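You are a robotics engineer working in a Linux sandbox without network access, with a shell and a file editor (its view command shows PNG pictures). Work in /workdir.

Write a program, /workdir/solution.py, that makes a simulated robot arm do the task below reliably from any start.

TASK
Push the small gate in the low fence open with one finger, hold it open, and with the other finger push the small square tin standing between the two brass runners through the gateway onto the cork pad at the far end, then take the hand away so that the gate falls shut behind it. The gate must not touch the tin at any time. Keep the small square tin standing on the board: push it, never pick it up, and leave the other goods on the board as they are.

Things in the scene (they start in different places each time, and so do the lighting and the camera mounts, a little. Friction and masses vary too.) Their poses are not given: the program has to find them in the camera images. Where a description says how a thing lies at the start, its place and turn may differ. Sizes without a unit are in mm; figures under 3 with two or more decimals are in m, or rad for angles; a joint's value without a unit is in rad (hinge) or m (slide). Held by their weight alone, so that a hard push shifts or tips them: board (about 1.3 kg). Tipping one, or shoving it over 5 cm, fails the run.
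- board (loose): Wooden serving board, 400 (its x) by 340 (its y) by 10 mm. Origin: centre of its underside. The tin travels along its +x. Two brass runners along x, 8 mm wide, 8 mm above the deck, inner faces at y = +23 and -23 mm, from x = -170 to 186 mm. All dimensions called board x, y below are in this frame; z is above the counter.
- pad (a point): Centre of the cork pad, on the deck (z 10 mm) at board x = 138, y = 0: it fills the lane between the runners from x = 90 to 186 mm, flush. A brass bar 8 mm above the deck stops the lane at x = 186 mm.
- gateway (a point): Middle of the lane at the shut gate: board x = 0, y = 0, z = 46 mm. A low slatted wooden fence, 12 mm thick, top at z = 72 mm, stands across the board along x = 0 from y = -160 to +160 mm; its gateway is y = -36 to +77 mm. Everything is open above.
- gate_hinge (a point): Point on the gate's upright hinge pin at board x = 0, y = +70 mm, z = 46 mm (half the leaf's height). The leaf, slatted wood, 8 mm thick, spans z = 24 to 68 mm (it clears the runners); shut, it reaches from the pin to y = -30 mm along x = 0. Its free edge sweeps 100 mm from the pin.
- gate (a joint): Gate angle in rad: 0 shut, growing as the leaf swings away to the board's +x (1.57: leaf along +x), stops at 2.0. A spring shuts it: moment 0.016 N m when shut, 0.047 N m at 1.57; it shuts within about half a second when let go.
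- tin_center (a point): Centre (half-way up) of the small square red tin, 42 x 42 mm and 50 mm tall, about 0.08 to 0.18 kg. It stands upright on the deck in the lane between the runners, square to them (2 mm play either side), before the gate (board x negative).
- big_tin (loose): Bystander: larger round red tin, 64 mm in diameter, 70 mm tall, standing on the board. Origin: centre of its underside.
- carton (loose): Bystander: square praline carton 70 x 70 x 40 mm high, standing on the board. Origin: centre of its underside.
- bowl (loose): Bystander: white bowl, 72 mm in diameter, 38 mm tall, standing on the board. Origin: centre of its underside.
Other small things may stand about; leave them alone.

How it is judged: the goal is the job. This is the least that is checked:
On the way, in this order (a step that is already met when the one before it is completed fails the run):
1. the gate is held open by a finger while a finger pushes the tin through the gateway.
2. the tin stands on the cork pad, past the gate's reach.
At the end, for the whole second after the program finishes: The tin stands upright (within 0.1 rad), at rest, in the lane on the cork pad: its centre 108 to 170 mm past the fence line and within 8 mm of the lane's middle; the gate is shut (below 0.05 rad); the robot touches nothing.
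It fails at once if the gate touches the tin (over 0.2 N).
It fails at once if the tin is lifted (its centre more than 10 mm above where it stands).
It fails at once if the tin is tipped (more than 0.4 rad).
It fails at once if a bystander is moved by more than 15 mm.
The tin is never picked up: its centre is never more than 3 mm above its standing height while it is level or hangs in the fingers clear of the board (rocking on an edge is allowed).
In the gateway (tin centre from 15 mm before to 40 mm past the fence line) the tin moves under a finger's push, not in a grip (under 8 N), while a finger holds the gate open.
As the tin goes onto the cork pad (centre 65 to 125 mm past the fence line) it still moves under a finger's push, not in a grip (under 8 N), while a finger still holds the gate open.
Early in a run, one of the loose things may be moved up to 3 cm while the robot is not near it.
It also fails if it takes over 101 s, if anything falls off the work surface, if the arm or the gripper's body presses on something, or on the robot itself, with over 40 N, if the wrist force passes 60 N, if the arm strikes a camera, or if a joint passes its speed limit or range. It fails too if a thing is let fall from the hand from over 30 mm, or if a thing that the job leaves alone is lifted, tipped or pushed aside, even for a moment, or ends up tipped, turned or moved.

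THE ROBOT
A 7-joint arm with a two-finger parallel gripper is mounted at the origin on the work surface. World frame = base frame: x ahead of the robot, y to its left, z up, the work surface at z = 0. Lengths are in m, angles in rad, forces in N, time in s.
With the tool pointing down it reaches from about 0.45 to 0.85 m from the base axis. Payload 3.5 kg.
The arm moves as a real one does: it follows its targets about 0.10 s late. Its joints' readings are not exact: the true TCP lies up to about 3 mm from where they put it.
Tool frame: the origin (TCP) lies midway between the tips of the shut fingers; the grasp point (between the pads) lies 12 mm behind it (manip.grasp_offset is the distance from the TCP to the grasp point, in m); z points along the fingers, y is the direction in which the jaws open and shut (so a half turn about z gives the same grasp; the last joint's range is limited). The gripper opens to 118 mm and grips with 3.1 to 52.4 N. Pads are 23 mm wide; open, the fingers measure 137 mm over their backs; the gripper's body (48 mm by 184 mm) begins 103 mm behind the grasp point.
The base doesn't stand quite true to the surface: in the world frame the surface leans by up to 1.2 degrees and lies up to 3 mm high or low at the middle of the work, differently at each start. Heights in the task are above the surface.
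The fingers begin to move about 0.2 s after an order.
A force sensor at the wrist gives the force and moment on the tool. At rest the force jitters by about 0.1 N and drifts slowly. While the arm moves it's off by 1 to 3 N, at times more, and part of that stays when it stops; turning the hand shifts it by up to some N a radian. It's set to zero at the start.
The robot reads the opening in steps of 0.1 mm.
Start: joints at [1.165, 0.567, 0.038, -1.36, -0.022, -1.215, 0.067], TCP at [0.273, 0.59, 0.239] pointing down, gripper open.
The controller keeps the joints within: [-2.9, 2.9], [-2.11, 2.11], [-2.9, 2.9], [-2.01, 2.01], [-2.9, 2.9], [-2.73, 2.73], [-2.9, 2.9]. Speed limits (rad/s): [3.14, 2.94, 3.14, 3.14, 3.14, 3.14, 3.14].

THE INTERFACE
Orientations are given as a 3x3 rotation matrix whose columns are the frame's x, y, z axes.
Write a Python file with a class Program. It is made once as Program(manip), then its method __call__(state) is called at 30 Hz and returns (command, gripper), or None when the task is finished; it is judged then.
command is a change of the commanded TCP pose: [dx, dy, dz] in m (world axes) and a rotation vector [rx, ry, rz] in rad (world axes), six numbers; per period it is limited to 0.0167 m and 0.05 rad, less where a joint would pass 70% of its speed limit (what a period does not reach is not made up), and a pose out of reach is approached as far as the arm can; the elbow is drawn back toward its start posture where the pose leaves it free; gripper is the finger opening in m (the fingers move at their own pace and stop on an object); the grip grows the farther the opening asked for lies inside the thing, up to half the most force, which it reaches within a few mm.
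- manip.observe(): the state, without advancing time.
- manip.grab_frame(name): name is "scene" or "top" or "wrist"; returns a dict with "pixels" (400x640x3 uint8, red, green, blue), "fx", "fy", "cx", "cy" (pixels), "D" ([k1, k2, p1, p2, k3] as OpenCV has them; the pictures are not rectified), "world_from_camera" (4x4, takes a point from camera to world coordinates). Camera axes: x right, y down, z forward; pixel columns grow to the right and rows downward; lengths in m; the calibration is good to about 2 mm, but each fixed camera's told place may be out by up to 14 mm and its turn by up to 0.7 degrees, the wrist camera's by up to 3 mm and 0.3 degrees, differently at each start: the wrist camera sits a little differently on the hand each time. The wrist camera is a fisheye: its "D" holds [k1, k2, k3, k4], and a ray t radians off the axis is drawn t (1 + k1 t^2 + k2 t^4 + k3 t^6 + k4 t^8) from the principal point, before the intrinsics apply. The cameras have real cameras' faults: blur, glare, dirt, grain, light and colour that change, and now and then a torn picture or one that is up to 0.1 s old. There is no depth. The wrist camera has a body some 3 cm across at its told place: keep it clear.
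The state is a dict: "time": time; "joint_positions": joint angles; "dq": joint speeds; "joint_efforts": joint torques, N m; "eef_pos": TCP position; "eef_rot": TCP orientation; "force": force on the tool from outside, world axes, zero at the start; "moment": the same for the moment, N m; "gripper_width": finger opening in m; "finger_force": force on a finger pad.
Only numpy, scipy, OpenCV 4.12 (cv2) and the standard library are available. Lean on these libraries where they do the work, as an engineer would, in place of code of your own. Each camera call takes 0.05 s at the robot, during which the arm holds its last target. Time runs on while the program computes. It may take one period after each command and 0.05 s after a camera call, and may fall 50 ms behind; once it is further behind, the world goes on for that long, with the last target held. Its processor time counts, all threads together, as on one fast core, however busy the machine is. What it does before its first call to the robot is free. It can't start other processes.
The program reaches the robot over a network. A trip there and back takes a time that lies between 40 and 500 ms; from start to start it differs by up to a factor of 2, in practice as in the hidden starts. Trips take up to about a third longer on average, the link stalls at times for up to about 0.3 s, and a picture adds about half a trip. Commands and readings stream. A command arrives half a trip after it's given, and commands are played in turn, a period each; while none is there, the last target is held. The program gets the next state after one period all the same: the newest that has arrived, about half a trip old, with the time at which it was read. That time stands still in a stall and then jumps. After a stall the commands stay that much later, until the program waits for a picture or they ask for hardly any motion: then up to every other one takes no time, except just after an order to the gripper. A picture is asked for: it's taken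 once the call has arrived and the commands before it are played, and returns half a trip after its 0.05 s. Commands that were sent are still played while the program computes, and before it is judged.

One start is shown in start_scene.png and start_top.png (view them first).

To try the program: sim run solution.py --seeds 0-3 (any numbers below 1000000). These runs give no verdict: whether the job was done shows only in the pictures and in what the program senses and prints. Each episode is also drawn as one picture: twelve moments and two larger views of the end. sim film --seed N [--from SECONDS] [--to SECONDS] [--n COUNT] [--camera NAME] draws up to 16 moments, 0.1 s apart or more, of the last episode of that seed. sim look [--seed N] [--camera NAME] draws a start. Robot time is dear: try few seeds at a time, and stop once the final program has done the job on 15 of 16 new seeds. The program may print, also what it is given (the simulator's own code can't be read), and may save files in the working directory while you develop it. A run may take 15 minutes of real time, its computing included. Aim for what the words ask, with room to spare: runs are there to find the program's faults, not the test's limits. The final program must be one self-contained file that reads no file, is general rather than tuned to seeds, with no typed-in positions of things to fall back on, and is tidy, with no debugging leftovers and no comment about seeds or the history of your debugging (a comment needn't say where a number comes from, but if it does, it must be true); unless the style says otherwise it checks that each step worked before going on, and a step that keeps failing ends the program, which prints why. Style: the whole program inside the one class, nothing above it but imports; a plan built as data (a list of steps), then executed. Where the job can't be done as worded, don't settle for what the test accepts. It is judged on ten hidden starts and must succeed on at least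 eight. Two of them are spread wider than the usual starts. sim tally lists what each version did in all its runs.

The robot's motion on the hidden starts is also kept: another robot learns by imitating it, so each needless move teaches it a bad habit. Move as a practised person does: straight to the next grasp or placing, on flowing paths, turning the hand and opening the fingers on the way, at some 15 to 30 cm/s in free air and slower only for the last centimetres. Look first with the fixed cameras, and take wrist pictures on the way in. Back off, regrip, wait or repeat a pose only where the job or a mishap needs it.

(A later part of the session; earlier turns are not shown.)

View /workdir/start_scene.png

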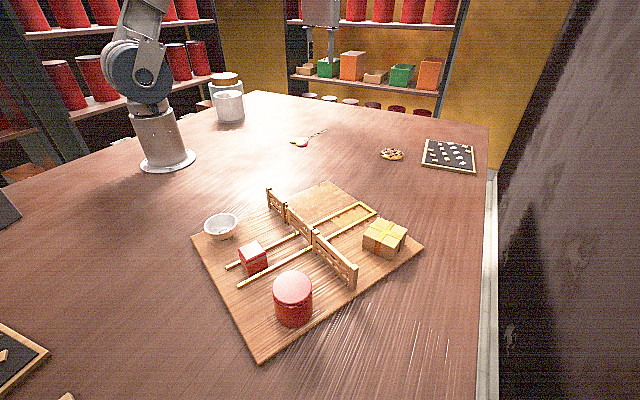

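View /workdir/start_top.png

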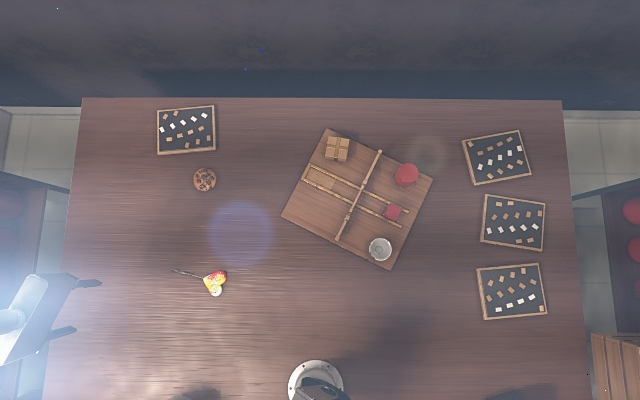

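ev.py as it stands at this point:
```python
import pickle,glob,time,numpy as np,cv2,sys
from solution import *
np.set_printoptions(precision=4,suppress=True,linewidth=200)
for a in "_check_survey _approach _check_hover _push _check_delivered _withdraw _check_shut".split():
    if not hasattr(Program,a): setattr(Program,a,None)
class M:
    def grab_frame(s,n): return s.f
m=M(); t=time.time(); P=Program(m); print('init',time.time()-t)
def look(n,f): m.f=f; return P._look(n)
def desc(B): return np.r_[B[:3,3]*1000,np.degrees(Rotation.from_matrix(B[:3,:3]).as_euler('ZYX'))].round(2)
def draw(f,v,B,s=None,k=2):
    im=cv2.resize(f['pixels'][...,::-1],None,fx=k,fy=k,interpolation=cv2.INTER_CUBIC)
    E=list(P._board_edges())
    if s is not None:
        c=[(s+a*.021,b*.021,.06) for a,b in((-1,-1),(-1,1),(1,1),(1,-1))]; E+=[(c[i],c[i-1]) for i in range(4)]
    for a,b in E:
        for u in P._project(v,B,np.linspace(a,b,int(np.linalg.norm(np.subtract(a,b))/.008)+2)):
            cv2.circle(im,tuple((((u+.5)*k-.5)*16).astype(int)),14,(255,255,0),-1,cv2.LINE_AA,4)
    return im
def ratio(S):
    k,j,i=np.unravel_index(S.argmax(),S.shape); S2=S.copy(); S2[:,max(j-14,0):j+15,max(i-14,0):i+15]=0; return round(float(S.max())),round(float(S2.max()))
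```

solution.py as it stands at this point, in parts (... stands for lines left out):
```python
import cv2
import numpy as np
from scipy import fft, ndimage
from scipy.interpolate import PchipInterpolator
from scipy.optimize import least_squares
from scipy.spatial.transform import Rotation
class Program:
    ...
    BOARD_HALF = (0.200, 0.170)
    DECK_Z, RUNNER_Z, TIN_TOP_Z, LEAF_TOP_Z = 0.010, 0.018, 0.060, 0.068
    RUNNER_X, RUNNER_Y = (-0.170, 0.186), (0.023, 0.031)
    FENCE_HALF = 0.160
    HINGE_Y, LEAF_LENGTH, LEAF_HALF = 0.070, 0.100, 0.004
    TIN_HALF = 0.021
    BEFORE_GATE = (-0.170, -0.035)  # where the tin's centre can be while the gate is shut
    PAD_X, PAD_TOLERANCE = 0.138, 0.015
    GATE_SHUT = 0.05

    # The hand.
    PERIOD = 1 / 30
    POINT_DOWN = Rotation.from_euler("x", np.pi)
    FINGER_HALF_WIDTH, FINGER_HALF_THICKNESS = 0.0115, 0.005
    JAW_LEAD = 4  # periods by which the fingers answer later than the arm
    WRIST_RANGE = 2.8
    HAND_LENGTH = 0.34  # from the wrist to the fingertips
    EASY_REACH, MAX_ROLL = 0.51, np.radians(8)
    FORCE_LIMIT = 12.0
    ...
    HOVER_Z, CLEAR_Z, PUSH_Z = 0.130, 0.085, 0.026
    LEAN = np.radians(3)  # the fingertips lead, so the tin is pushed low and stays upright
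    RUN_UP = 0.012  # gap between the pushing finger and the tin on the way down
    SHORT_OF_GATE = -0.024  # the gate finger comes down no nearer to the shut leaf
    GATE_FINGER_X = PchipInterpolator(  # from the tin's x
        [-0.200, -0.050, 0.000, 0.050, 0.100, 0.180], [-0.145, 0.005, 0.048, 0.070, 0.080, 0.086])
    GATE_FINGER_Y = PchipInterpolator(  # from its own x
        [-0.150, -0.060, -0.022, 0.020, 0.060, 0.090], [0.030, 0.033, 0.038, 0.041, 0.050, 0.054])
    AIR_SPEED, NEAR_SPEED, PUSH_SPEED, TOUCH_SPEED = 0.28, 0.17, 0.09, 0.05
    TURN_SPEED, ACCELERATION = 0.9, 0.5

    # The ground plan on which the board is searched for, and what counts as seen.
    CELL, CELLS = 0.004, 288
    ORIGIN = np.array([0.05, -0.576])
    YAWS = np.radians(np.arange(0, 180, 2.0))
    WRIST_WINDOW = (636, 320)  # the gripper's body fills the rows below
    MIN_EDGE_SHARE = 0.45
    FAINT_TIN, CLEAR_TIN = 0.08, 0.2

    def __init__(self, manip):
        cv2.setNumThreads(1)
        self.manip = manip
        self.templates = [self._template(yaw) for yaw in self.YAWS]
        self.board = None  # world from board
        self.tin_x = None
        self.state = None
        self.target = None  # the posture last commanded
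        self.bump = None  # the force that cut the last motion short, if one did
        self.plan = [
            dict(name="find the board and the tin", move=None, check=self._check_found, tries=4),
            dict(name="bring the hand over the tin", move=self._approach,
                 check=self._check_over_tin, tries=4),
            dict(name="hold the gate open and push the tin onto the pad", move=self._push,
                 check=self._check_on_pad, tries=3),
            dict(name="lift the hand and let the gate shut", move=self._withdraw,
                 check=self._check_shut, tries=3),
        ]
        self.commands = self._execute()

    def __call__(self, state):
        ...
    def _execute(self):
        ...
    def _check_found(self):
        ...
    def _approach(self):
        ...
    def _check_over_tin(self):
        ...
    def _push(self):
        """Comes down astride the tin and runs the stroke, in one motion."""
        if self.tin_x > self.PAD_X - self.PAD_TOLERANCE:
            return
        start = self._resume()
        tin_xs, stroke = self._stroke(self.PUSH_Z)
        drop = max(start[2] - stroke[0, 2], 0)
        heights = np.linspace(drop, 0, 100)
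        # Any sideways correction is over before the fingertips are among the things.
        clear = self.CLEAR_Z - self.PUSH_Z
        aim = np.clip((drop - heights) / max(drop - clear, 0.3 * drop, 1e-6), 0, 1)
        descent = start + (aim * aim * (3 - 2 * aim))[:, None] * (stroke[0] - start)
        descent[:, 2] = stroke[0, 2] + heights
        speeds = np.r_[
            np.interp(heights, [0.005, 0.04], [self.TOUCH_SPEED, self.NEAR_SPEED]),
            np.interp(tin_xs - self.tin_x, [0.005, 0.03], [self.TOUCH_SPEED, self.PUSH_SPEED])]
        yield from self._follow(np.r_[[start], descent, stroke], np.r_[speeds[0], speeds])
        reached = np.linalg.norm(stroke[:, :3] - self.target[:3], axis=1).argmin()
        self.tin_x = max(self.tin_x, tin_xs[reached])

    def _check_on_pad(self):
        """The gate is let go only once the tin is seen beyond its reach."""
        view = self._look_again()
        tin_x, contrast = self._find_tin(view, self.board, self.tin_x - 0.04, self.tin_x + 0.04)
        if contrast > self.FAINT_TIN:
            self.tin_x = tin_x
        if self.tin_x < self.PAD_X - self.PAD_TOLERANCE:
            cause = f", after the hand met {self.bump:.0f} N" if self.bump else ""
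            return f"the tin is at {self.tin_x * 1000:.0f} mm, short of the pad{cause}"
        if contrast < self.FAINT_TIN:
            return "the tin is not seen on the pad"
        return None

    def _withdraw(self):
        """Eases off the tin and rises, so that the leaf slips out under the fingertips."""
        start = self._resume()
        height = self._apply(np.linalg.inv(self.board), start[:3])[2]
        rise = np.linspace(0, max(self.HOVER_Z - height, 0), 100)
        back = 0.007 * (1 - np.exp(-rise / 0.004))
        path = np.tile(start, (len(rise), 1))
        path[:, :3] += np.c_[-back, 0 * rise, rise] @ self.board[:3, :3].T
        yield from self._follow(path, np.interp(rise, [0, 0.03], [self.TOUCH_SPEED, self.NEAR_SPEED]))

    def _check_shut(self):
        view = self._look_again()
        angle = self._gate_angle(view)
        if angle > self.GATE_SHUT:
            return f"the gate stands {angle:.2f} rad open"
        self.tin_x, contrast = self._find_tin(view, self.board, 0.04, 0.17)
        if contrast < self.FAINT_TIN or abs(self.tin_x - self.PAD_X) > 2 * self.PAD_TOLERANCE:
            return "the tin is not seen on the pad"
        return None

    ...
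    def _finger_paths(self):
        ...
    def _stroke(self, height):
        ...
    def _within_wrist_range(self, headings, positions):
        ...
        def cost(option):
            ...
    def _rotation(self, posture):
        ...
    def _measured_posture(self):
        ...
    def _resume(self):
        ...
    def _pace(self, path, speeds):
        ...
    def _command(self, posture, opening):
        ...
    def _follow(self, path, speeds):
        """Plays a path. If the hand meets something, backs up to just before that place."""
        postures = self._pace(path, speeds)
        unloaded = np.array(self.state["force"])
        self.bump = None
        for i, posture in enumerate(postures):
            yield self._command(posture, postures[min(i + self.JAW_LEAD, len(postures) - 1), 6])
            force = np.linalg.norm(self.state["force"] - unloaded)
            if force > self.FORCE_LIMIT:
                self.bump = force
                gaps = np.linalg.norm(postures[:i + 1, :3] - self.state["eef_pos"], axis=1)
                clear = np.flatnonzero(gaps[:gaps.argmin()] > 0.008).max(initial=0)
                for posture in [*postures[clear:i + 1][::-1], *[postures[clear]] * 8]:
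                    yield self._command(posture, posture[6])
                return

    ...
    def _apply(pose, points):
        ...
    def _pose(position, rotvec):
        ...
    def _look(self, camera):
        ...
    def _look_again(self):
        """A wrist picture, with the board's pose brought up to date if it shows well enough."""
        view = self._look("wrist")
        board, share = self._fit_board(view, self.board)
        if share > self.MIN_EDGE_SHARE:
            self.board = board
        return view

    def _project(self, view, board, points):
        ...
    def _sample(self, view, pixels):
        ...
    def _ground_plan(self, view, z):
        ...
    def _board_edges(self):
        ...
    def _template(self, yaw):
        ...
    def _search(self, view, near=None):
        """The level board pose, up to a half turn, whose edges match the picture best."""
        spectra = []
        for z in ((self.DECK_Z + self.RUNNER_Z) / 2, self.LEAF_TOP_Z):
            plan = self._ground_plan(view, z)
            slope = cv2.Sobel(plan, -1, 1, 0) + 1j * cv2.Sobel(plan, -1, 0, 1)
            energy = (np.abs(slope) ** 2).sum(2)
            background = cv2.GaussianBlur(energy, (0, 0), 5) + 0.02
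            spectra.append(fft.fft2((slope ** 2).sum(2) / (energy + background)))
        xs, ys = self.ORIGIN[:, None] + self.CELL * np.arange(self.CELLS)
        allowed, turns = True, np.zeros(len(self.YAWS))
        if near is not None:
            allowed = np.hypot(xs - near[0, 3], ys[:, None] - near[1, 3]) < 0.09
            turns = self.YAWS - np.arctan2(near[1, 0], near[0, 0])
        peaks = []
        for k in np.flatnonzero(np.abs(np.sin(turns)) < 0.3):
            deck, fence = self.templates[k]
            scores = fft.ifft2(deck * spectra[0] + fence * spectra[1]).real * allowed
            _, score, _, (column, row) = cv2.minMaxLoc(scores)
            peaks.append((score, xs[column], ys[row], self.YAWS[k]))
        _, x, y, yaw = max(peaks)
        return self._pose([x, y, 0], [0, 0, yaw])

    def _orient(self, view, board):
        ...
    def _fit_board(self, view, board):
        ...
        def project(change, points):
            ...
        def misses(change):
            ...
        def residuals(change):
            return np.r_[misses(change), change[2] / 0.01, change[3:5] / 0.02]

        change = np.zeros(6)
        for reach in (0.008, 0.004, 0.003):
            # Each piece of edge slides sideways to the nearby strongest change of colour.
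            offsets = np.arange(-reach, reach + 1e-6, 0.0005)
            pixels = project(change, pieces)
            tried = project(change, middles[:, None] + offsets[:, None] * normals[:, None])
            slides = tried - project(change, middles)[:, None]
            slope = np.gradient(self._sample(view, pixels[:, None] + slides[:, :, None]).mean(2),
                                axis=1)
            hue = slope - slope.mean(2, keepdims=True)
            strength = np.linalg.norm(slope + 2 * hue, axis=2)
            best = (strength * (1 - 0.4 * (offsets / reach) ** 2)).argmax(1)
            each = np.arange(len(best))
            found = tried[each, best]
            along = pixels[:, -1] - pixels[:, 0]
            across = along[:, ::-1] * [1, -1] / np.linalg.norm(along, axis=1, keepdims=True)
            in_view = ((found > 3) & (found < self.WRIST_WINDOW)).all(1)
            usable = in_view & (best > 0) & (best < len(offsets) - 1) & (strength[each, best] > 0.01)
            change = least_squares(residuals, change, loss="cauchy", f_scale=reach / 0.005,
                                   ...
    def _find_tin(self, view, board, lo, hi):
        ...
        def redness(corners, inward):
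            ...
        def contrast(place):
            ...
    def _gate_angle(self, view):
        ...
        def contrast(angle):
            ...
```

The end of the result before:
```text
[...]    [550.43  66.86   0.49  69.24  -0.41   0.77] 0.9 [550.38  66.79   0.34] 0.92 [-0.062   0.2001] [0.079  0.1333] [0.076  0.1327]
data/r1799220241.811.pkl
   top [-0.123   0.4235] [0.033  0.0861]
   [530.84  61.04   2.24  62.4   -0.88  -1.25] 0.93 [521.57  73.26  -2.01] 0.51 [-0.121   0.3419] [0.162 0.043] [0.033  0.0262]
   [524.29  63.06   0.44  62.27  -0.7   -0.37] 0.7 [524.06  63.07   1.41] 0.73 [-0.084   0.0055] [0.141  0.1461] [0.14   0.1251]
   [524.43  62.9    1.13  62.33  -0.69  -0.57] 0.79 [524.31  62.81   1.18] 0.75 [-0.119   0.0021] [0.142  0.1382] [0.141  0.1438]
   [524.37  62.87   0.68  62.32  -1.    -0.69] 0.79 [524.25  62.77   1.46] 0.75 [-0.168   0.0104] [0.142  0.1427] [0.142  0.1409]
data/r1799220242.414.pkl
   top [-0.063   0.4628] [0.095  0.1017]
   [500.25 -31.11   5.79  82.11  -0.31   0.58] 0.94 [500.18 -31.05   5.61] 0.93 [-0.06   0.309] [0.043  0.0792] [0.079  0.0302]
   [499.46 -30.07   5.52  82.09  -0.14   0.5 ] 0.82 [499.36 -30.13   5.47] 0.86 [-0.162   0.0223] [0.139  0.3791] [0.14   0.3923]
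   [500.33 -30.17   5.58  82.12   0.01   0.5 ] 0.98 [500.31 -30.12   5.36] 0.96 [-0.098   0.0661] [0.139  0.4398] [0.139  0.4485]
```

```bash
cd /workdir; cat solution.py devtail.py > dev.py; sim run dev.py --seeds 28,30,18,11
```

```text
seed 28: ran (14.54 s, 0.2 s of it while the program computed)
  peaks (forces smoothed over 0.04 s; joint_speed as a share of its limit): {'wrist_N': 2.12, 'joint_speed': 0.22}
  printed:
    t 4.9 fit [530.8, 60.7, 1.9, 62.4, -0.8, -1.2] 0.95 prior [518.0, 76.0] track [0.2, 0.5, 0.8]
    t 10.7 fit [524.2, 63.0, 0.5, 62.2, -0.9, -0.5] 0.86 prior [531.0, 61.0] track [-0.4, 1.2, 0.5]
    t 12.9 fit [525.3, 63.2, 1.0, 62.3, -0.8, -0.6] 0.84 prior [524.0, 63.0] track [0.3, 0.3, 1.4]
    Done: the tin stands 141 mm past the fence, the gate is shut.
    ['-123/0.42', '-58/0.08', '-125/0.31', '-161/0.05', '-121/0.31', '142/0.14', 'gate 0.000', '141/0.16'] q4min -1.93 q7 -1.21 0.07 F 4.0 finger 0.9181689385644631
    data/r1799220373.948.pkl
seed 30: ran (13.16 s, 0.15 s of it while the program computed)
  peaks (forces smoothed over 0.04 s; joint_speed as a share of its limit): {'wrist_N': 2.7, 'joint_speed': 0.26}
  printed:
    t 4.9 fit [493.4, -62.8, -2.2, 94.5, 0.3, -1.6] 0.94 prior [478.0, -64.0] track [-0.3, -0.7, 0.6]
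    t 9.8 fit [492.5, -64.1, -3.3, 94.4, 0.6, -1.2] 0.77 prior [493.0, -63.0] track [-0.8, 1.5, 1.0]
    t 11.7 fit [493.2, -64.3, -5.0, 94.5, 0.3, -1.2] 0.94 prior [493.0, -64.0] track [0.2, 0.2, 0.9]
    Done: the tin stands 140 mm past the fence, the gate is shut.
    ['-75/0.51', '-151/0.11', '-72/0.57', '-130/0.08', '-74/0.58', '139/0.52', 'gate 0.000', '140/0.55'] q4min -2.0 q7 -1.96 0.07 F 4.0 finger 1.1378963775268858
    data/r1799220373.139.pkl
seed 18: ran (13.99 s, 0.25 s of it while the program computed)
  peaks (forces smoothed over 0.04 s; joint_speed as a share of its limit): {'wrist_N': 3.11, 'joint_speed': 0.23}
  printed:
    t 5.5 fit [634.5, -103.2, 5.1, 65.1, -0.9, -1.2] 0.89 prior [634.0, -92.0] track [-0.3, 0.7, -1.5]
    t 10.4 fit [633.8, -104.1, 4.4, 65.1, -0.8, -1.1] 0.73 prior [634.0, -103.0] track [1.5, 0.1, 0.6]
    t 12.4 fit [634.9, -104.2, 4.3, 65.2, -0.8, -1.1] 0.94 prior [634.0, -104.0] track [0.3, 0.2, 1.8]
    Done: the tin stands 142 mm past the fence, the gate is shut.
    ['-63/0.22', '-148/0.04', '-64/0.37', '-139/0.13', '-62/0.37', '142/0.18', 'gate 0.000', '142/0.33'] q4min -1.68 q7 -1.4 0.07 F 4.6 finger 1.2189949916000842
    data/r1799220373.171.pkl
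seed 11: ran (14.24 s, 0.23 s of it while the program computed)
  peaks (forces smoothed over 0.04 s; joint_speed as a share of its limit): {'wrist_N': 2.65, 'joint_speed': 0.21}
  printed:
    t 5.5 fit [562.6, -16.8, -2.7, 62.1, -0.1, -1.2] 0.95 prior [558.0, -28.0] track [-0.3, -1.1, 1.2]
    t 10.8 fit [562.2, -16.3, -4.3, 62.0, -0.4, -1.4] 0.79 prior [563.0, -17.0] track [1.0, 0.9, 0.3]
    t 12.8 fit [563.7, -16.4, -4.5, 62.1, -0.1, -1.0] 0.96 prior [562.0, -16.0] track [0.2, 0.3, 1.6]
    Done: the tin stands 139 mm past the fence, the gate is shut.
    ['-116/0.11', '-36/0.07', '-116/0.64', '-162/0.09', '-114/0.39', '-42/0.09', '-115/0.41', '140/0.40', 'gate 0.000', '139/0.45'] q4min -1.92 q7 -1.25 0.07 F 3.6 finger 1.116887238331401
    data/r1799220373.660.pkl
seed 11 drawn, picture: /workdir/pics/film_10_11.png
seed 18 drawn, picture: /workdir/pics/film_10_18.png
seed 28 drawn, picture: /workdir/pics/film_10_28.png
seed 30 drawn, picture: /workdir/pics/film_10_30.png
4 run
```

```bash
cd /workdir; sim film --seed 18 --from 6.4 --to 12 --n 16 --camera wrist; sim film --seed 30 --from 6 --to 11.3 --n 16 --camera scene; python -c "
import pickle,numpy as np
from scipy.spatial.transform import Rotation as Rot
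for p in ['data/r1799220373.139.pkl','data/r1799220373.171.pkl']:
  fr,tr,B=pickle.load(open(p,'rb')); B=fr[2][3]; print(p)
  for st,t in tr[125::5]:
    Bi=np.linalg.inv(B); h=st['gripper_width']/2+.005
    f=[(Bi[:3,:3]@(st['eef_pos']+k*h*st['eef_rot'][:,1])+Bi[:3,3])*1000 for k in(1,-1)]
    print(round(st['time'],2),f[0].round(),f[1].round(),(Bi[:3,:3]@st['force']).round(1),round(st['finger_force'],2),st['joint_positions'][[2,3]].round(2))
"
```

```text
picture: /workdir/pics/part_0_18.png
picture: /workdir/pics/part_1_30.png
data/r1799220373.139.pkl
5.17 [-117.   14.  132.] [-31.  48. 143.] [ 0.2 -0.5 -0.2] 0.0 [-0.19 -1.78]
5.33 [-117.   14.  132.] [-31.  48. 143.] [ 0.3 -0.7  0.1] 0.0 [-0.19 -1.78]
5.5 [-117.   14.  132.] [-31.  48. 142.] [ 0.4 -0.9 -0.5] 0.0 [-0.18 -1.78]
5.66 [-117.   12.  129.] [-31.  46. 139.] [-0.4 -0.9  0.6] 0.0 [-0.18 -1.78]
5.83 [-118.    8.  111.] [-32.  41. 121.] [0.3 0.6 0.5] 0.0 [-0.17 -1.79]
5.99 [-117.    4.   86.] [-30.  36.  95.] [ 0.2 -1.1  0.9] 0.0 [-0.16 -1.81]
6.17 [-117.    4.   58.] [-30.  36.  67.] [-0.2 -0.5 -0.8] 0.0 [-0.15 -1.83]
6.33 [-116.    5.   41.] [-29.  37.  50.] [ 0.1 -1.1 -0.7] 0.0 [-0.15 -1.84]
6.5 [-115.    5.   30.] [-28.  37.  39.] [ 0.2 -0.8  0.2] 0.0 [-0.14 -1.84]
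6.67 [-113.    6.   26.] [-26.  38.  36.] [-0.8 -0.6 -0.8] 0.0 [-0.14 -1.85]
6.83 [-103.    7.   24.] [-17.  40.  34.] [-0.1 -0.6  0.1] 0.0 [-0.14 -1.86]
6.99 [-93.   6.  25.] [-7. 39. 35.] [-1.3 -0.9 -0.8] 0.45 [-0.14 -1.87]
7.16 [-81.   5.  26.] [ 4. 40. 36.] [-0.7  0.9 -0.8] 0.59 [-0.13 -1.88]
7.33 [-65.   4.  27.] [19. 40. 36.] [-2.  -1.2  0.3] 0.84 [-0.13 -1.89]
7.49 [-50.   4.  27.] [33. 42. 36.] [-1.5 -2.  -1. ] 0.7 [-0.12 -1.91]
7.66 [-32.   4.  27.] [47. 46. 37.] [-0.1 -1.8 -1.4] 0.54 [-0.11 -1.92]
7.83 [-14.   4.  27.] [58. 49. 37.] [-0.8 -2.6 -0.3] 0.48 [-0.09 -1.94]
7.98 [ 6.  4. 27.] [66. 50. 36.] [-1.4 -0.2 -1. ] 0.48 [-0.07 -1.95]
8.17 [27.  4. 27.] [73. 51. 36.] [-2.4 -0.8  0.8] 0.39 [-0.04 -1.97]
8.33 [42.  3. 27.] [77. 52. 36.] [-1.1 -0.1  0. ] 0.39 [-0.01 -1.98]
8.5 [55.  2. 27.] [80. 52. 35.] [-0.4 -0.6 -0.2] 0.42 [ 0.01 -1.98]
8.66 [65.  2. 27.] [82. 52. 35.] [ 0.2 -2.1  0.1] 0.44 [ 0.02 -1.99]
8.82 [73.  1. 27.] [82. 53. 35.] [-0.2 -0.6  0.2] 0.45 [ 0.04 -1.99]
9.0 [82.  0. 27.] [83. 53. 34.] [ 0.3 -0.5 -0.7] 0.39 [ 0.04 -1.99]
9.16 [91. -1. 27.] [84. 53. 34.] [-1.2  0.6  0.4] 0.38 [ 0.05 -1.99]
9.83 [106.  -1.  27.] [85. 54. 34.] [-0.2 -0.1  0. ] 0.26 [ 0.05 -2.  ]
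10.01 [105.  -1.  27.] [85. 54. 34.] [-0.1  0.4 -0.4] 0.26 [ 0.05 -2.  ]
10.18 [105.  -1.  27.] [84. 54. 34.] [-0.3 -0.3  0.2] 0.26 [ 0.05 -2.  ]
10.33 [104.  -2.  28.] [84. 53. 34.] [ 0.1  0.2 -0.2] 0.26 [ 0.04 -1.99]
10.5 [103.  -2.  28.] [82. 52. 35.] [-0.6 -0.  -0. ] 0.28 [ 0.04 -1.99]
10.68 [100.  -1.  40.] [79. 54. 47.] [-0.8  1.3 -1.1] 0.27 [ 0.03 -1.98]
10.82 [98. -2. 63.] [77. 53. 70.] [-1.2  2.   0.4] 0.0 [ 0.03 -1.97]
11.0 [96. -2. 93.] [ 76.  53. 100.] [-0.6 -0.4 -0.9] 0.0 [ 0.02 -1.95]
11.17 [ 96.  -3. 116.] [ 76.  52. 122.] [-0.7  1.1  0.6] 0.0 [ 0.01 -1.93]
data/r1799220373.171.pkl
5.62 [-93.   6. 126.] [-12.  40. 130.] [ 1.  -0.9 -0. ] 0.0 [-0.14 -1.59]
5.78 [-93.   6. 127.] [-12.  40. 131.] [ 0.9 -0.9 -0.1] 0.0 [-0.14 -1.59]
5.94 [-93.   5. 127.] [-13.  40. 131.] [ 1.1 -0.7  0.1] 0.0 [-0.14 -1.59]
6.11 [-93.   5. 127.] [-12.  40. 131.] [ 1.5 -0.7 -0.1] 0.0 [-0.13 -1.59]
6.28 [-93.   5. 125.] [-12.  39. 129.] [ 1.6 -0.2 -0. ] 0.0 [-0.12 -1.59]
6.44 [-97.   3. 114.] [-17.  37. 118.] [1.  0.4 1.3] 0.0 [-0.11 -1.61]
6.6 [-103.    2.   91.] [-23.  36.  95.] [ 0.9 -2.3 -0.1] 0.0 [-0.1  -1.64]
6.78 [-105.    3.   63.] [-25.  36.  66.] [ 1.6 -0.7 -0.3] 0.0 [-0.09 -1.66]
6.92 [-104.    4.   44.] [-24.  37.  48.] [ 0.8 -0.8 -0.9] 0.0 [-0.08 -1.67]
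7.12 [-103.    4.   31.] [-23.  38.  35.] [ 0.7 -0.9 -0.7] 0.0 [-0.07 -1.68]
7.28 [-101.    4.   27.] [-20.  38.  31.] [ 0.6 -0.5  0.3] 0.0 [-0.07 -1.68]
7.45 [-94.   5.  27.] [-11.  39.  31.] [ 1.9 -1.   0.6] 0.0 [-0.06 -1.68]
7.59 [-86.   7.  26.] [-3. 41. 31.] [ 0.  -1.9  0.4] 0.59 [-0.06 -1.68]
7.78 [-74.   6.  26.] [ 9. 42. 30.] [-0.9 -1.5 -0.2] 1.05 [-0.06 -1.68]
7.94 [-60.   4.  26.] [24. 41. 31.] [-1.6 -1.7 -0. ] 0.81 [-0.05 -1.67]
8.11 [-43.   4.  27.] [39. 44. 31.] [ 0.4 -1.4  0.2] 0.7 [-0.04 -1.67]
8.27 [-27.   4.  26.] [50. 47. 30.] [-0.1 -0.8 -0.1] 0.66 [-0.02 -1.67]
8.44 [-6.  4. 26.] [61. 50. 30.] [ 0.2 -1.8 -0.1] 0.54 [ 0.   -1.66]
8.62 [16.  4. 26.] [70. 52. 29.] [ 0.4 -1.7  0.1] 0.5 [ 0.03 -1.66]
8.78 [36.  5. 25.] [77. 54. 28.] [ 1.4 -0.3 -0.4] 0.46 [ 0.07 -1.66]
8.94 [51.  4. 25.] [82. 55. 26.] [-0.  -1.6  1. ] 0.47 [ 0.1  -1.66]
9.11 [63.  3. 24.] [84. 54. 26.] [-0.8 -0.5  1.1] 0.47 [ 0.14 -1.66]
9.28 [73.  1. 24.] [86. 53. 25.] [ 0.3 -0.9  0. ] 0.4 [ 0.17 -1.66]
9.43 [82. -0. 25.] [87. 52. 25.] [-1.6  0.2 -0.7] 0.39 [ 0.2  -1.66]
9.61 [92. -2. 25.] [89. 52. 25.] [-0.6  0.2  0.3] 0.32 [ 0.23 -1.66]
9.78 [102.  -3.  26.] [90. 51. 25.] [ 0.2  0.3 -0.9] 0.33 [ 0.26 -1.66]
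10.57 [105.  -3.  28.] [85. 52. 27.] [ 0.2 -0.7 -0.7] 0.26 [ 0.26 -1.66]
10.72 [105.  -2.  28.] [84. 53. 27.] [ 0.1 -0.9  0.3] 0.27 [ 0.26 -1.66]
10.89 [105.  -1.  28.] [84. 54. 27.] [ 0.3 -0.8  0.1] 0.27 [ 0.25 -1.66]
11.07 [103.  -0.  28.] [83. 55. 27.] [ 0.1 -1.  -0.5] 0.27 [ 0.24 -1.66]
11.23 [99.  1. 33.] [78. 56. 32.] [ 0.2 -0.5 -1.1] 0.29 [ 0.23 -1.66]
11.4 [97.  0. 50.] [76. 55. 50.] [-1.2 -0.3  0. ] 0.27 [ 0.22 -1.65]
11.57 [97. -1. 80.] [77. 54. 79.] [ 1.5 -0.8  1.3] 0.0 [ 0.22 -1.63]
11.72 [ 97.  -1. 105.] [ 77.  54. 104.] [ 0.9 -0.2 -0.5] 0.0 [ 0.22 -1.61]
```

View /workdir/pics/part_0_18.png

View /workdir/pics/part_1_30.png

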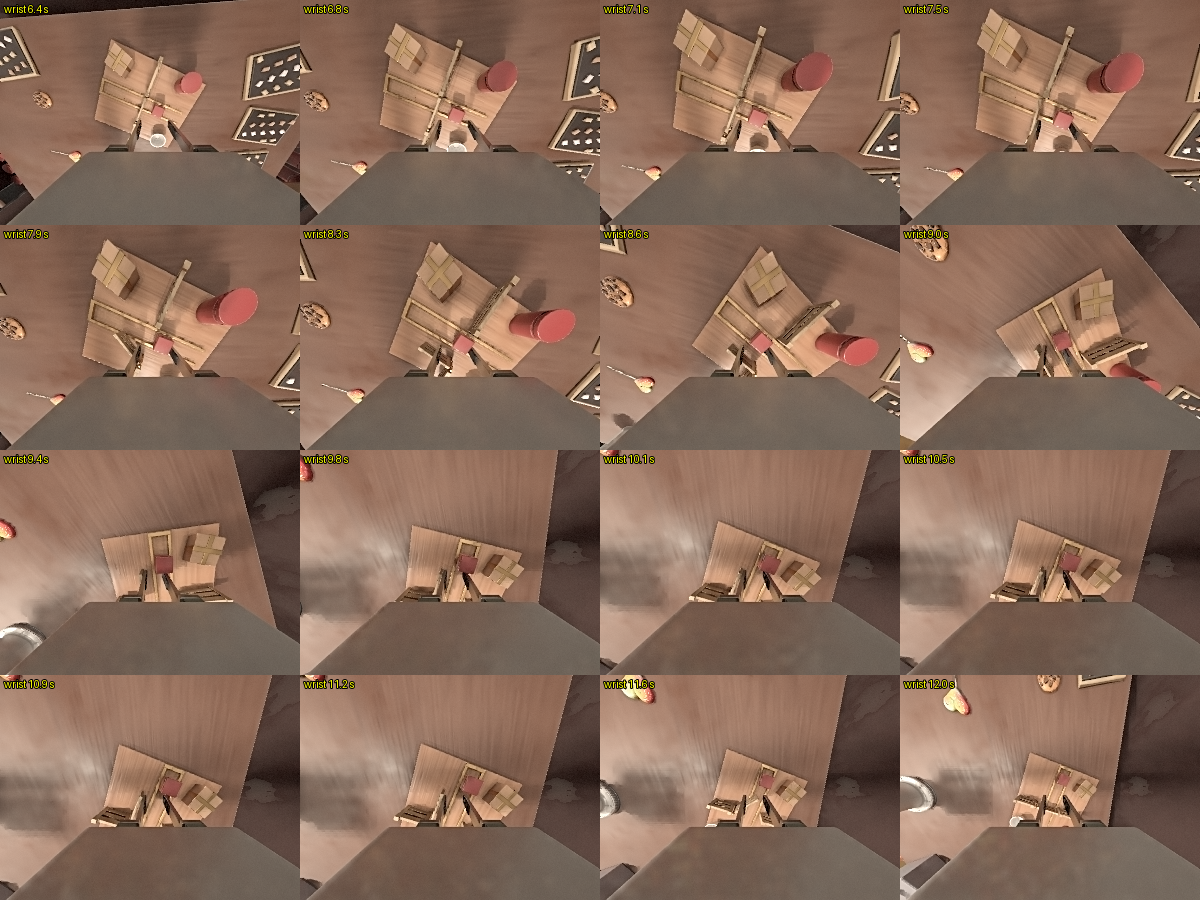

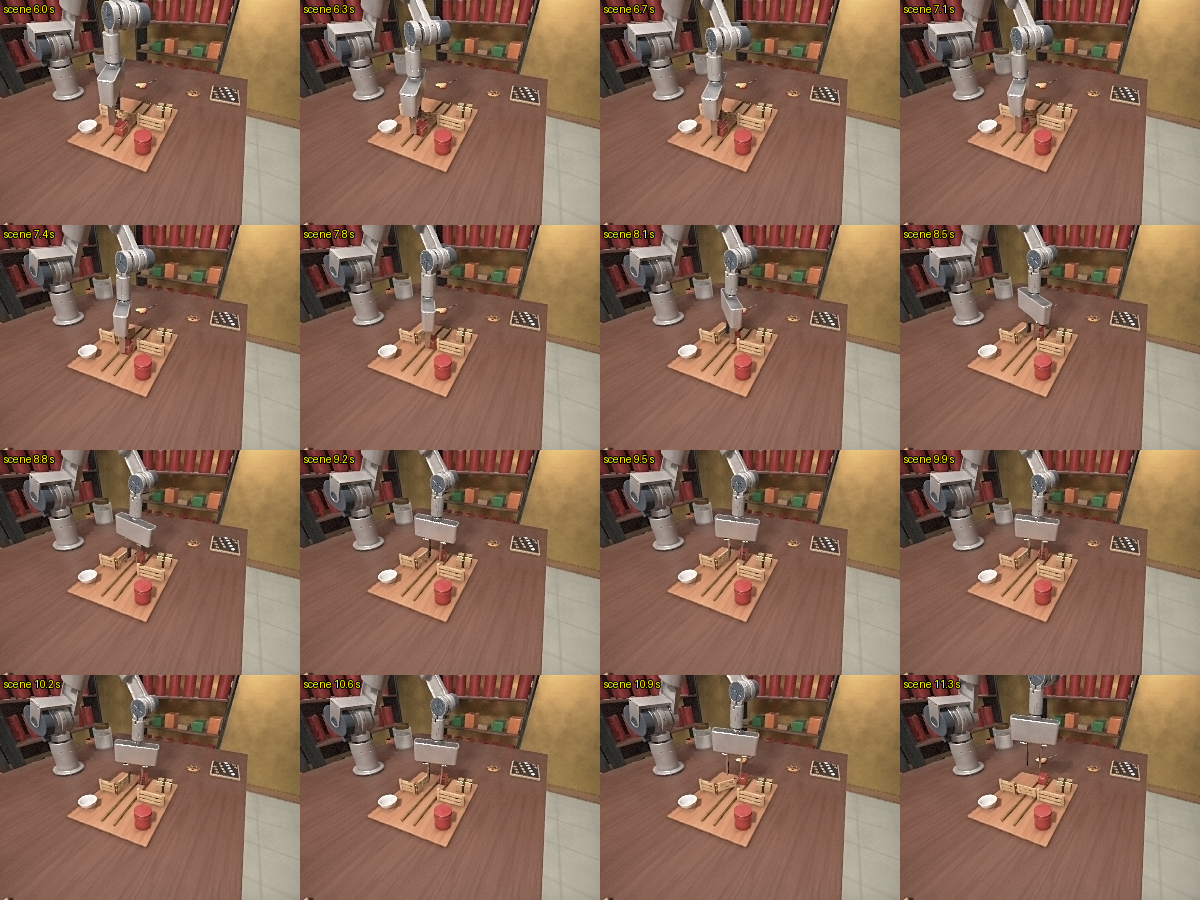

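```bash
cd /workdir; python - <<'E'
s=open('solution.py').read()
def rep(a,b):
    global s
    assert s.count(a)==1,a; s=s.replace(a,b)
rep("max(drop - clear, 0.3 * drop, 1e-6)","max(drop - clear, 0.002)")
rep('''        board, share = self._fit_board(view, self.board)
''','''        guess = self._search(view, self.board) if self.bump else self.board
        board, share = self._fit_board(view, guess)
''')
rep('''        """The level board pose, up to a half turn, whose edges match the picture best."""''',
'''        """The level board pose that matches best: near a given one, or else up to a half turn."""''')
rep("ys[row], self.YAWS[k]))","ys[row], self.YAWS[k] + np.pi * (np.cos(turns[k]) < 0)))")
rep("MIN_EDGE_SHARE = 0.45","MIN_EDGE_SHARE = 0.55")
rep('''        yield from self._follow(path, np.interp(rise, [0, 0.03], [self.TOUCH_SPEED, self.NEAR_SPEED]))
''','''        speeds = np.interp(rise, [0, 0.03], [self.TOUCH_SPEED, self.NEAR_SPEED])
        yield from self._follow(path, speeds)
''')
rep('''            usable = in_view & (best > 0) & (best < len(offsets) - 1) & (strength[each, best] > 0.01)
''','''            peaked = (best > 0) & (best < len(offsets) - 1) & (strength[each, best] > 0.01)
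            usable = in_view & peaked
''')
rep('''    def _check_shut(self):
''','''    def _check_shut(self):
        """Looks for the shut leaf, and for the tin where it was left."""
''')
open('solution.py','w').write(s)
E
cat solution.py devtail.py > dev.py; cp dev.py fake.py; cat >> fake.py <<'E'
class Program(Program):
    n=0
    def __call__(s,st):
        if s.board is not None and len(s.frames)>1:
            p=s._apply(np.linalg.inv(s.board),st['eef_pos'])
            if (s.n==0 and p[2]<.06) or (s.n==1 and p[0]>.02):
                s.n+=1; st=dict(st,force=st['force']+[0,0,20]); print('fake',st['time'],p)
        return super().__call__(st)
E
sim run fake.py --seeds 35
```

```text
seed 35: ran (19.72 s, 0.37 s of it while the program computed)
  peaks (forces smoothed over 0.04 s; joint_speed as a share of its limit): {'wrist_N': 2.81, 'joint_speed': 0.24}
  printed:
    t 5.2 fit [540.9, -56.6, -1.9, 114.9, -0.6, -0.5] 0.93 prior [538.0, -56.0] track [-0.1, -0.0, 0.5]
    fake 6.4917 [-0.11658675  0.01903488  0.05631136]
    t 7.8 fit [540.6, -56.5, -2.1, 114.9, -0.6, -0.4] 0.92 prior [541.0, -57.0] track [0.7, 0.2, 1.9]
    Trying to hold the gate open and push the tin onto the pad: the tin is at -119 mm, short of the pad, after the hand met 21 N.
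    fake 10.6833 [0.02013893 0.02610289 0.03071488]
    t 12.0 fit [546.5, -55.8, -3.1, 114.9, -0.5, 2.0] 0.69 prior [541.0, -56.0] track [0.2, 1.2, 0.9]
    Trying to hold the gate open and push the tin onto the pad: the tin is at -31 mm, short of the pad, after the hand met 19 N.
    t 16.3 fit [543.0, -56.1, -1.8, 115.1, -0.2, -0.3] 0.88 prior [547.0, -56.0] track [-2.7, 0.4, 1.1]
    t 18.2 fit [543.5, -56.6, -1.8, 115.1, -0.1, -0.4] 0.91 prior [543.0, -56.0] track [0.4, 0.2, 1.4]
    Done: the tin stands 137 mm past the fence, the gate is shut.
    ['-119/0.45', '-160/0.08', '-117/0.45', '-146/0.08', '-119/0.46', '-119/0.43', '-31/0.08', '136/0.50', 'gate 0.000', '137/0.51'] q4min -1.97 q7 -2.22 0.07 F 21.2 finger 1.606352117651113
    data/r1799220453.272.pkl
seed 35 drawn, picture: /workdir/pics/film_11_35.png
1 run
```

```bash
cd /workdir; python -c "
from ev import *
fr,tr,B=pickle.load(open('data/r1799220453.272.pkl','rb'))
n,f,st,b,s,t=fr[3]; v=look(n,f); print(s); b2,q=P._fit_board(v,P._search(v,b)); b3,q3=P._fit_board(v,b); print(desc(b2),q,desc(b3),q3)
for x in np.arange(-.05,.05,.01): print(np.array(P._find_tin(v,b2,x,x+.009)),np.array(P._find_tin(v,b,x,x+.009)))
cv2.imwrite('m.png',np.hstack([draw(f,v,b2,s,2)[:750,150:1150],draw(f,v,b,s,2)[:750,150:1150]]))"
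```

View /workdir/m.png

```text
init 0.6555342674255371
0.0012508361204013607
[546.53 -55.77  -3.13 114.94  -0.48   1.99] 0.6853932584269663 [539.7  -56.85  -1.85 114.95  -0.55  -0.45] 0.8539325842696629
[-0.042   0.0657] [-0.05    0.0579]
[-0.034  0.081] [-0.032   0.0824]
[-0.028   0.0878] [-0.026   0.0844]
[-0.021  0.085] [-0.022   0.0829]
[-0.011   0.0807] [-0.012   0.0788]
[-0.002   0.0709] [-0.002   0.0661]
[0.011  0.0578] [0.009  0.0606]
[0.031  0.0744] [0.03   0.0824]
[0.036  0.0755] [0.041 0.084]
[0.046  0.0843] [0.049  0.1224]
```

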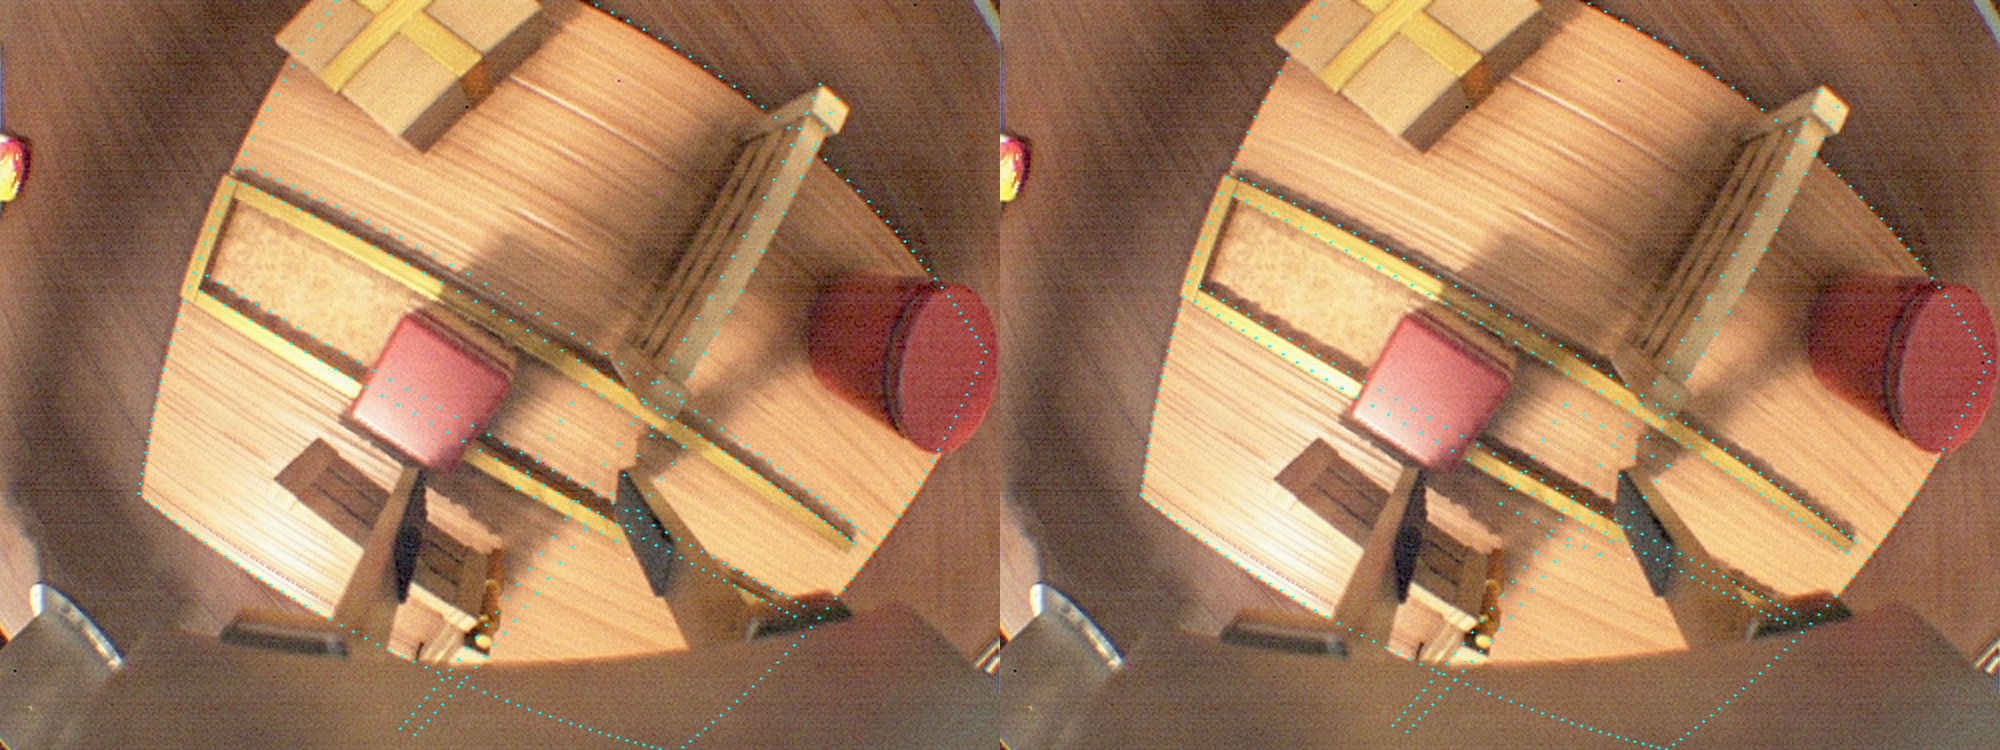

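```bash
cd /workdir; python - <<'E'
s=open('solution.py').read()
def rep(a,b):
    global s
    assert s.count(a)==1,a; s=s.replace(a,b)
rep('''        guess = self._search(view, self.board) if self.bump else self.board
        board, share = self._fit_board(view, guess)
''','''        guesses = [self.board, self._search(view, self.board)] if self.bump else [self.board]
        board, share = max((self._fit_board(view, guess) for guess in guesses), key=lambda f: f[1])
''')
rep("self.tin_x - 0.04, self.tin_x + 0.04)","self.tin_x - 0.03, self.LANE_END)")
rep("self._find_tin(view, self.board, 0.04, 0.17)","self._find_tin(view, self.board, self.PAD_X / 2, self.LANE_END)")
rep("    PAD_X, PAD_TOLERANCE = 0.138, 0.015\n","    LANE_END = RUNNER_X[1] - TIN_HALF  # the farthest that it can go\n    PAD_X, PAD_TOLERANCE = 0.138, 0.015\n")
rep('''        """Plays a path. If the hand meets something, backs up to just before that place."""''',
'''        """Plays a path. If something holds the hand up, backs off to just before that place."""''')
rep('''        self.bump = None
        for i, posture''','''        self.bump, loads = None, {}
        for i, posture''')
rep('''            force = np.linalg.norm(self.state["force"] - unloaded)
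            if force > self.FORCE_LIMIT:
''','''            force = np.linalg.norm(self.state["force"] - unloaded)
            # Only a load that lasts counts: after a mere jolt the tin would have gone on.
            loads[self.state["time"]] = force
            if min(list(loads.values())[-3:]) > self.FORCE_LIMIT:
''')
open('solution.py','w').write(s)
E
cat solution.py devtail.py > dev.py; python -c "
from ev import *
fr,tr,B=pickle.load(open('data/r1799220453.272.pkl','rb'))
n,f,st,b,s,t=fr[3]; m.f=f; P.board=b;P.tin_x=s;P.bump=19; print(P._check_on_pad(),desc(P.board))"; sim run dev.py --seeds 100-107
```

```text
init 0.8942384719848633
the tin is at 62 mm, short of the pad, after the hand met 19 N [539.7  -56.85  -1.85 114.95  -0.55  -0.45]
seed 100: ran (13.61 s, 0.23 s of it while the program computed)
  peaks (forces smoothed over 0.04 s; joint_speed as a share of its limit): {'wrist_N': 2.99, 'joint_speed': 0.22}
  printed:
    t 5.1 fit [566.5, -41.7, -0.4, 62.8, 0.1, 0.2] 0.96 prior [558.0, -60.0] track [0.2, 0.4, 1.0]
    t 10.1 fit [565.0, -42.7, -1.5, 62.9, -0.2, 0.2] 0.77 prior [566.0, -42.0] track [2.1, 0.3, 0.9]
    t 12.1 fit [566.0, -42.6, -0.7, 62.9, 0.2, 0.2] 0.95 prior [565.0, -43.0] track [0.3, 0.2, 1.7]
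    Done: the tin stands 142 mm past the fence, the gate is shut.
    ['-61/0.56', '-151/0.12', '-59/0.43', '-134/0.08', '-61/0.44', '142/0.42', 'gate 0.000', '142/0.40'] q4min -1.87 q7 -1.3 0.07 F 5.5 finger 1.4165558639281706
    data/r1799220509.726.pkl
seed 101: ran (15.07 s, 0.34 s of it while the program computed)
  peaks (forces smoothed over 0.04 s; joint_speed as a share of its limit): {'wrist_N': 2.41, 'joint_speed': 0.27}
  printed:
    t 5.8 fit [493.4, -88.2, -1.5, 94.4, 0.2, -1.4] 0.95 prior [490.0, -88.0] track [-0.3, 0.1, -0.3]
    t 11.3 fit [493.2, -88.9, -3.5, 94.5, 0.3, -1.4] 0.84 prior [493.0, -88.0] track [-1.0, 1.1, 1.2]
    t 13.5 fit [494.1, -89.3, -3.6, 94.6, 0.5, -1.5] 0.91 prior [493.0, -89.0] track [0.2, 0.2, 1.0]
    Done: the tin stands 139 mm past the fence, the gate is shut.
    ['-105/0.38', '-67/0.05', '-105/0.43', '-41/0.07', '-106/0.46', '140/0.50', 'gate 0.000', '139/0.60'] q4min -2.0 q7 -2.0 0.07 F 3.6 finger 0.9657205123039603
    data/r1799220511.901.pkl
seed 102: ran (14.66 s, 0.28 s of it while the program computed)
  peaks (forces smoothed over 0.04 s; joint_speed as a share of its limit): {'wrist_N': 2.42, 'joint_speed': 0.22}
  printed:
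    t 5.6 fit [581.6, -107.1, -4.8, 77.7, -0.7, -0.2] 0.92 prior [590.0, -100.0] track [-0.0, 0.5, -0.3]
    t 10.8 fit [578.4, -106.1, -6.5, 77.8, -1.4, -0.3] 0.77 prior [582.0, -107.0] track [-0.7, 0.3, 1.1]
    t 13.1 fit [579.1, -106.1, -5.6, 77.7, -1.2, -0.5] 0.88 prior [578.0, -106.0] track [0.4, 0.2, 1.7]
    Done: the tin stands 143 mm past the fence, the gate is shut.
    ['-78/0.44', '-157/0.08', '-78/0.23', '-133/0.06', '-80/0.25', '143/0.19', 'gate 0.000', '143/0.35'] q4min -1.85 q7 -1.65 0.07 F 3.7 finger 0.9495536751421696
    data/r1799220510.142.pkl
seed 103: ran (14.36 s, 0.24 s of it while the program computed)
  peaks (forces smoothed over 0.04 s; joint_speed as a share of its limit): {'wrist_N': 2.68, 'joint_speed': 0.23}
  printed:
    t 5.5 fit [645.3, -76.5, -1.8, 109.7, 0.2, -0.8] 0.93 prior [642.0, -52.0] track [0.3, 0.6, 0.5]
    t 10.6 fit [646.2, -75.0, -1.8, 109.8, 0.1, -1.1] 0.82 prior [645.0, -77.0] track [-1.8, 0.5, 0.8]
    t 12.8 fit [647.4, -75.0, -1.9, 109.8, 0.2, -0.9] 0.94 prior [646.0, -75.0] track [0.3, 0.3, 1.6]
    Done: the tin stands 139 mm past the fence, the gate is shut.
    ['-67/0.43', '-159/0.08', '-67/0.46', '-138/0.19', '-69/0.47', '139/0.58', 'gate 0.000', '139/0.57'] q4min -1.8 q7 -2.15 0.07 F 3.5 finger 1.0490150536588772
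    data/r1799220508.722.pkl
seed 104: ran (14.07 s, 0.14 s of it while the program computed)
  peaks (forces smoothed over 0.04 s; joint_speed as a share of its limit): {'wrist_N': 3.24, 'joint_speed': 0.23}
  printed:
    t 5.3 fit [640.4, -93.1, -1.4, 67.7, -0.5, 0.2] 0.98 prior [626.0, -84.0] track [0.0, 0.6, -0.6]
    t 10.6 fit [638.3, -94.1, -1.5, 67.7, -0.7, 0.2] 0.75 prior [640.0, -93.0] track [1.9, 0.1, 2.2]
    t 12.6 fit [639.7, -94.1, -2.4, 67.8, -1.0, 0.1] 0.94 prior [638.0, -94.0] track [0.3, 0.2, 1.7]
    Done: the tin stands 144 mm past the fence, the gate is shut.
    ['-101/0.51', '-149/0.06', '-103/0.29', '-36/0.13', '-101/0.29', '144/0.39', 'gate 0.000', '144/0.27'] q4min -1.65 q7 -1.43 0.07 F 4.2 finger 1.5865363481407257
    data/r1799220528.880.pkl
seed 105: ran (13.74 s, 0.19 s of it while the program computed)
  peaks (forces smoothed over 0.04 s; joint_speed as a share of its limit): {'wrist_N': 2.43, 'joint_speed': 0.23}
  printed:
    t 4.9 fit [655.7, 18.3, 1.9, 89.8, -0.1, 0.1] 0.94 prior [666.0, 36.0] track [-0.0, 0.7, -0.4]
    t 10.1 fit [655.2, 21.7, 1.4, 89.9, -0.4, 0.2] 0.8 prior [656.0, 18.0] track [-1.4, 0.2, 0.6]
    t 12.3 fit [655.8, 21.8, 1.8, 89.8, -0.2, 0.2] 0.89 prior [655.0, 22.0] track [0.4, 0.2, 1.9]
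    Done: the tin stands 140 mm past the fence, the gate is shut.
    ['-99/0.38', '-63/0.03', '-101/0.66', '-161/0.04', '-99/0.65', '141/0.51', 'gate 0.000', '140/0.50'] q4min -1.66 q7 -1.63 0.07 F 4.0 finger 1.0039963798635654
    data/r1799220528.472.pkl
seed 106: ran (15.17 s, 0.26 s of it while the program computed)
  peaks (forces smoothed over 0.04 s; joint_speed as a share of its limit): {'wrist_N': 2.42, 'joint_speed': 0.22}
  printed:
    t 6.1 fit [583.3, -163.6, -0.8, 87.1, -1.0, -1.2] 0.94 prior [578.0, -172.0] track [-0.0, 0.5, -0.3]
    t 11.3 fit [581.3, -163.5, -1.0, 87.1, -0.9, -1.0] 0.8 prior [583.0, -164.0] track [-1.1, 0.5, 1.2]
    t 13.6 fit [582.0, -163.8, -1.2, 87.1, -0.9, -0.7] 0.89 prior [581.0, -164.0] track [0.3, 0.2, 1.6]
    Done: the tin stands 141 mm past the fence, the gate is shut.
    ['-60/0.56', '-69/0.05', '-62/0.52', '-139/0.12', '-62/0.55', '141/0.61', 'gate 0.000', '141/0.62'] q4min -1.88 q7 -1.92 0.07 F 4.1 finger 0.9659366085477927
    data/r1799220530.127.pkl
seed 107: ran (14.52 s, 0.09 s of it while the program computed)
  peaks (forces smoothed over 0.04 s; joint_speed as a share of its limit): {'wrist_N': 2.48, 'joint_speed': 0.23}
  printed:
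    t 5.6 fit [588.9, -75.1, -1.3, 102.8, -0.1, -0.1] 0.96 prior [582.0, -88.0] track [0.1, 0.5, 0.4]
    t 10.8 fit [587.5, -74.7, -1.6, 102.9, 0.2, 0.2] 0.79 prior [589.0, -75.0] track [-1.7, 0.5, 1.0]
    t 13.0 fit [588.2, -74.8, -1.4, 102.9, 0.4, 0.2] 0.92 prior [588.0, -75.0] track [0.4, 0.2, 1.6]
    Done: the tin stands 140 mm past the fence, the gate is shut.
    ['-90/0.39', '-66/0.10', '-92/0.59', '-122/0.09', '-93/0.63', '140/0.57', 'gate 0.000', '140/0.58'] q4min -1.92 q7 -2.04 0.07 F 4.8 finger 1.3470175383918104
    data/r1799220532.114.pkl
seed 100 drawn, picture: /workdir/pics/film_19_100.png
seed 101 drawn, picture: /workdir/pics/film_19_101.png
seed 102 drawn, picture: /workdir/pics/film_19_102.png
seed 103 drawn, picture: /workdir/pics/film_19_103.png
seed 104 drawn, picture: /workdir/pics/film_19_104.png
seed 105 drawn, picture: /workdir/pics/film_19_105.png
seed 106 drawn, picture: /workdir/pics/film_19_106.png
seed 107 drawn, picture: /workdir/pics/film_19_107.png
8 run
```

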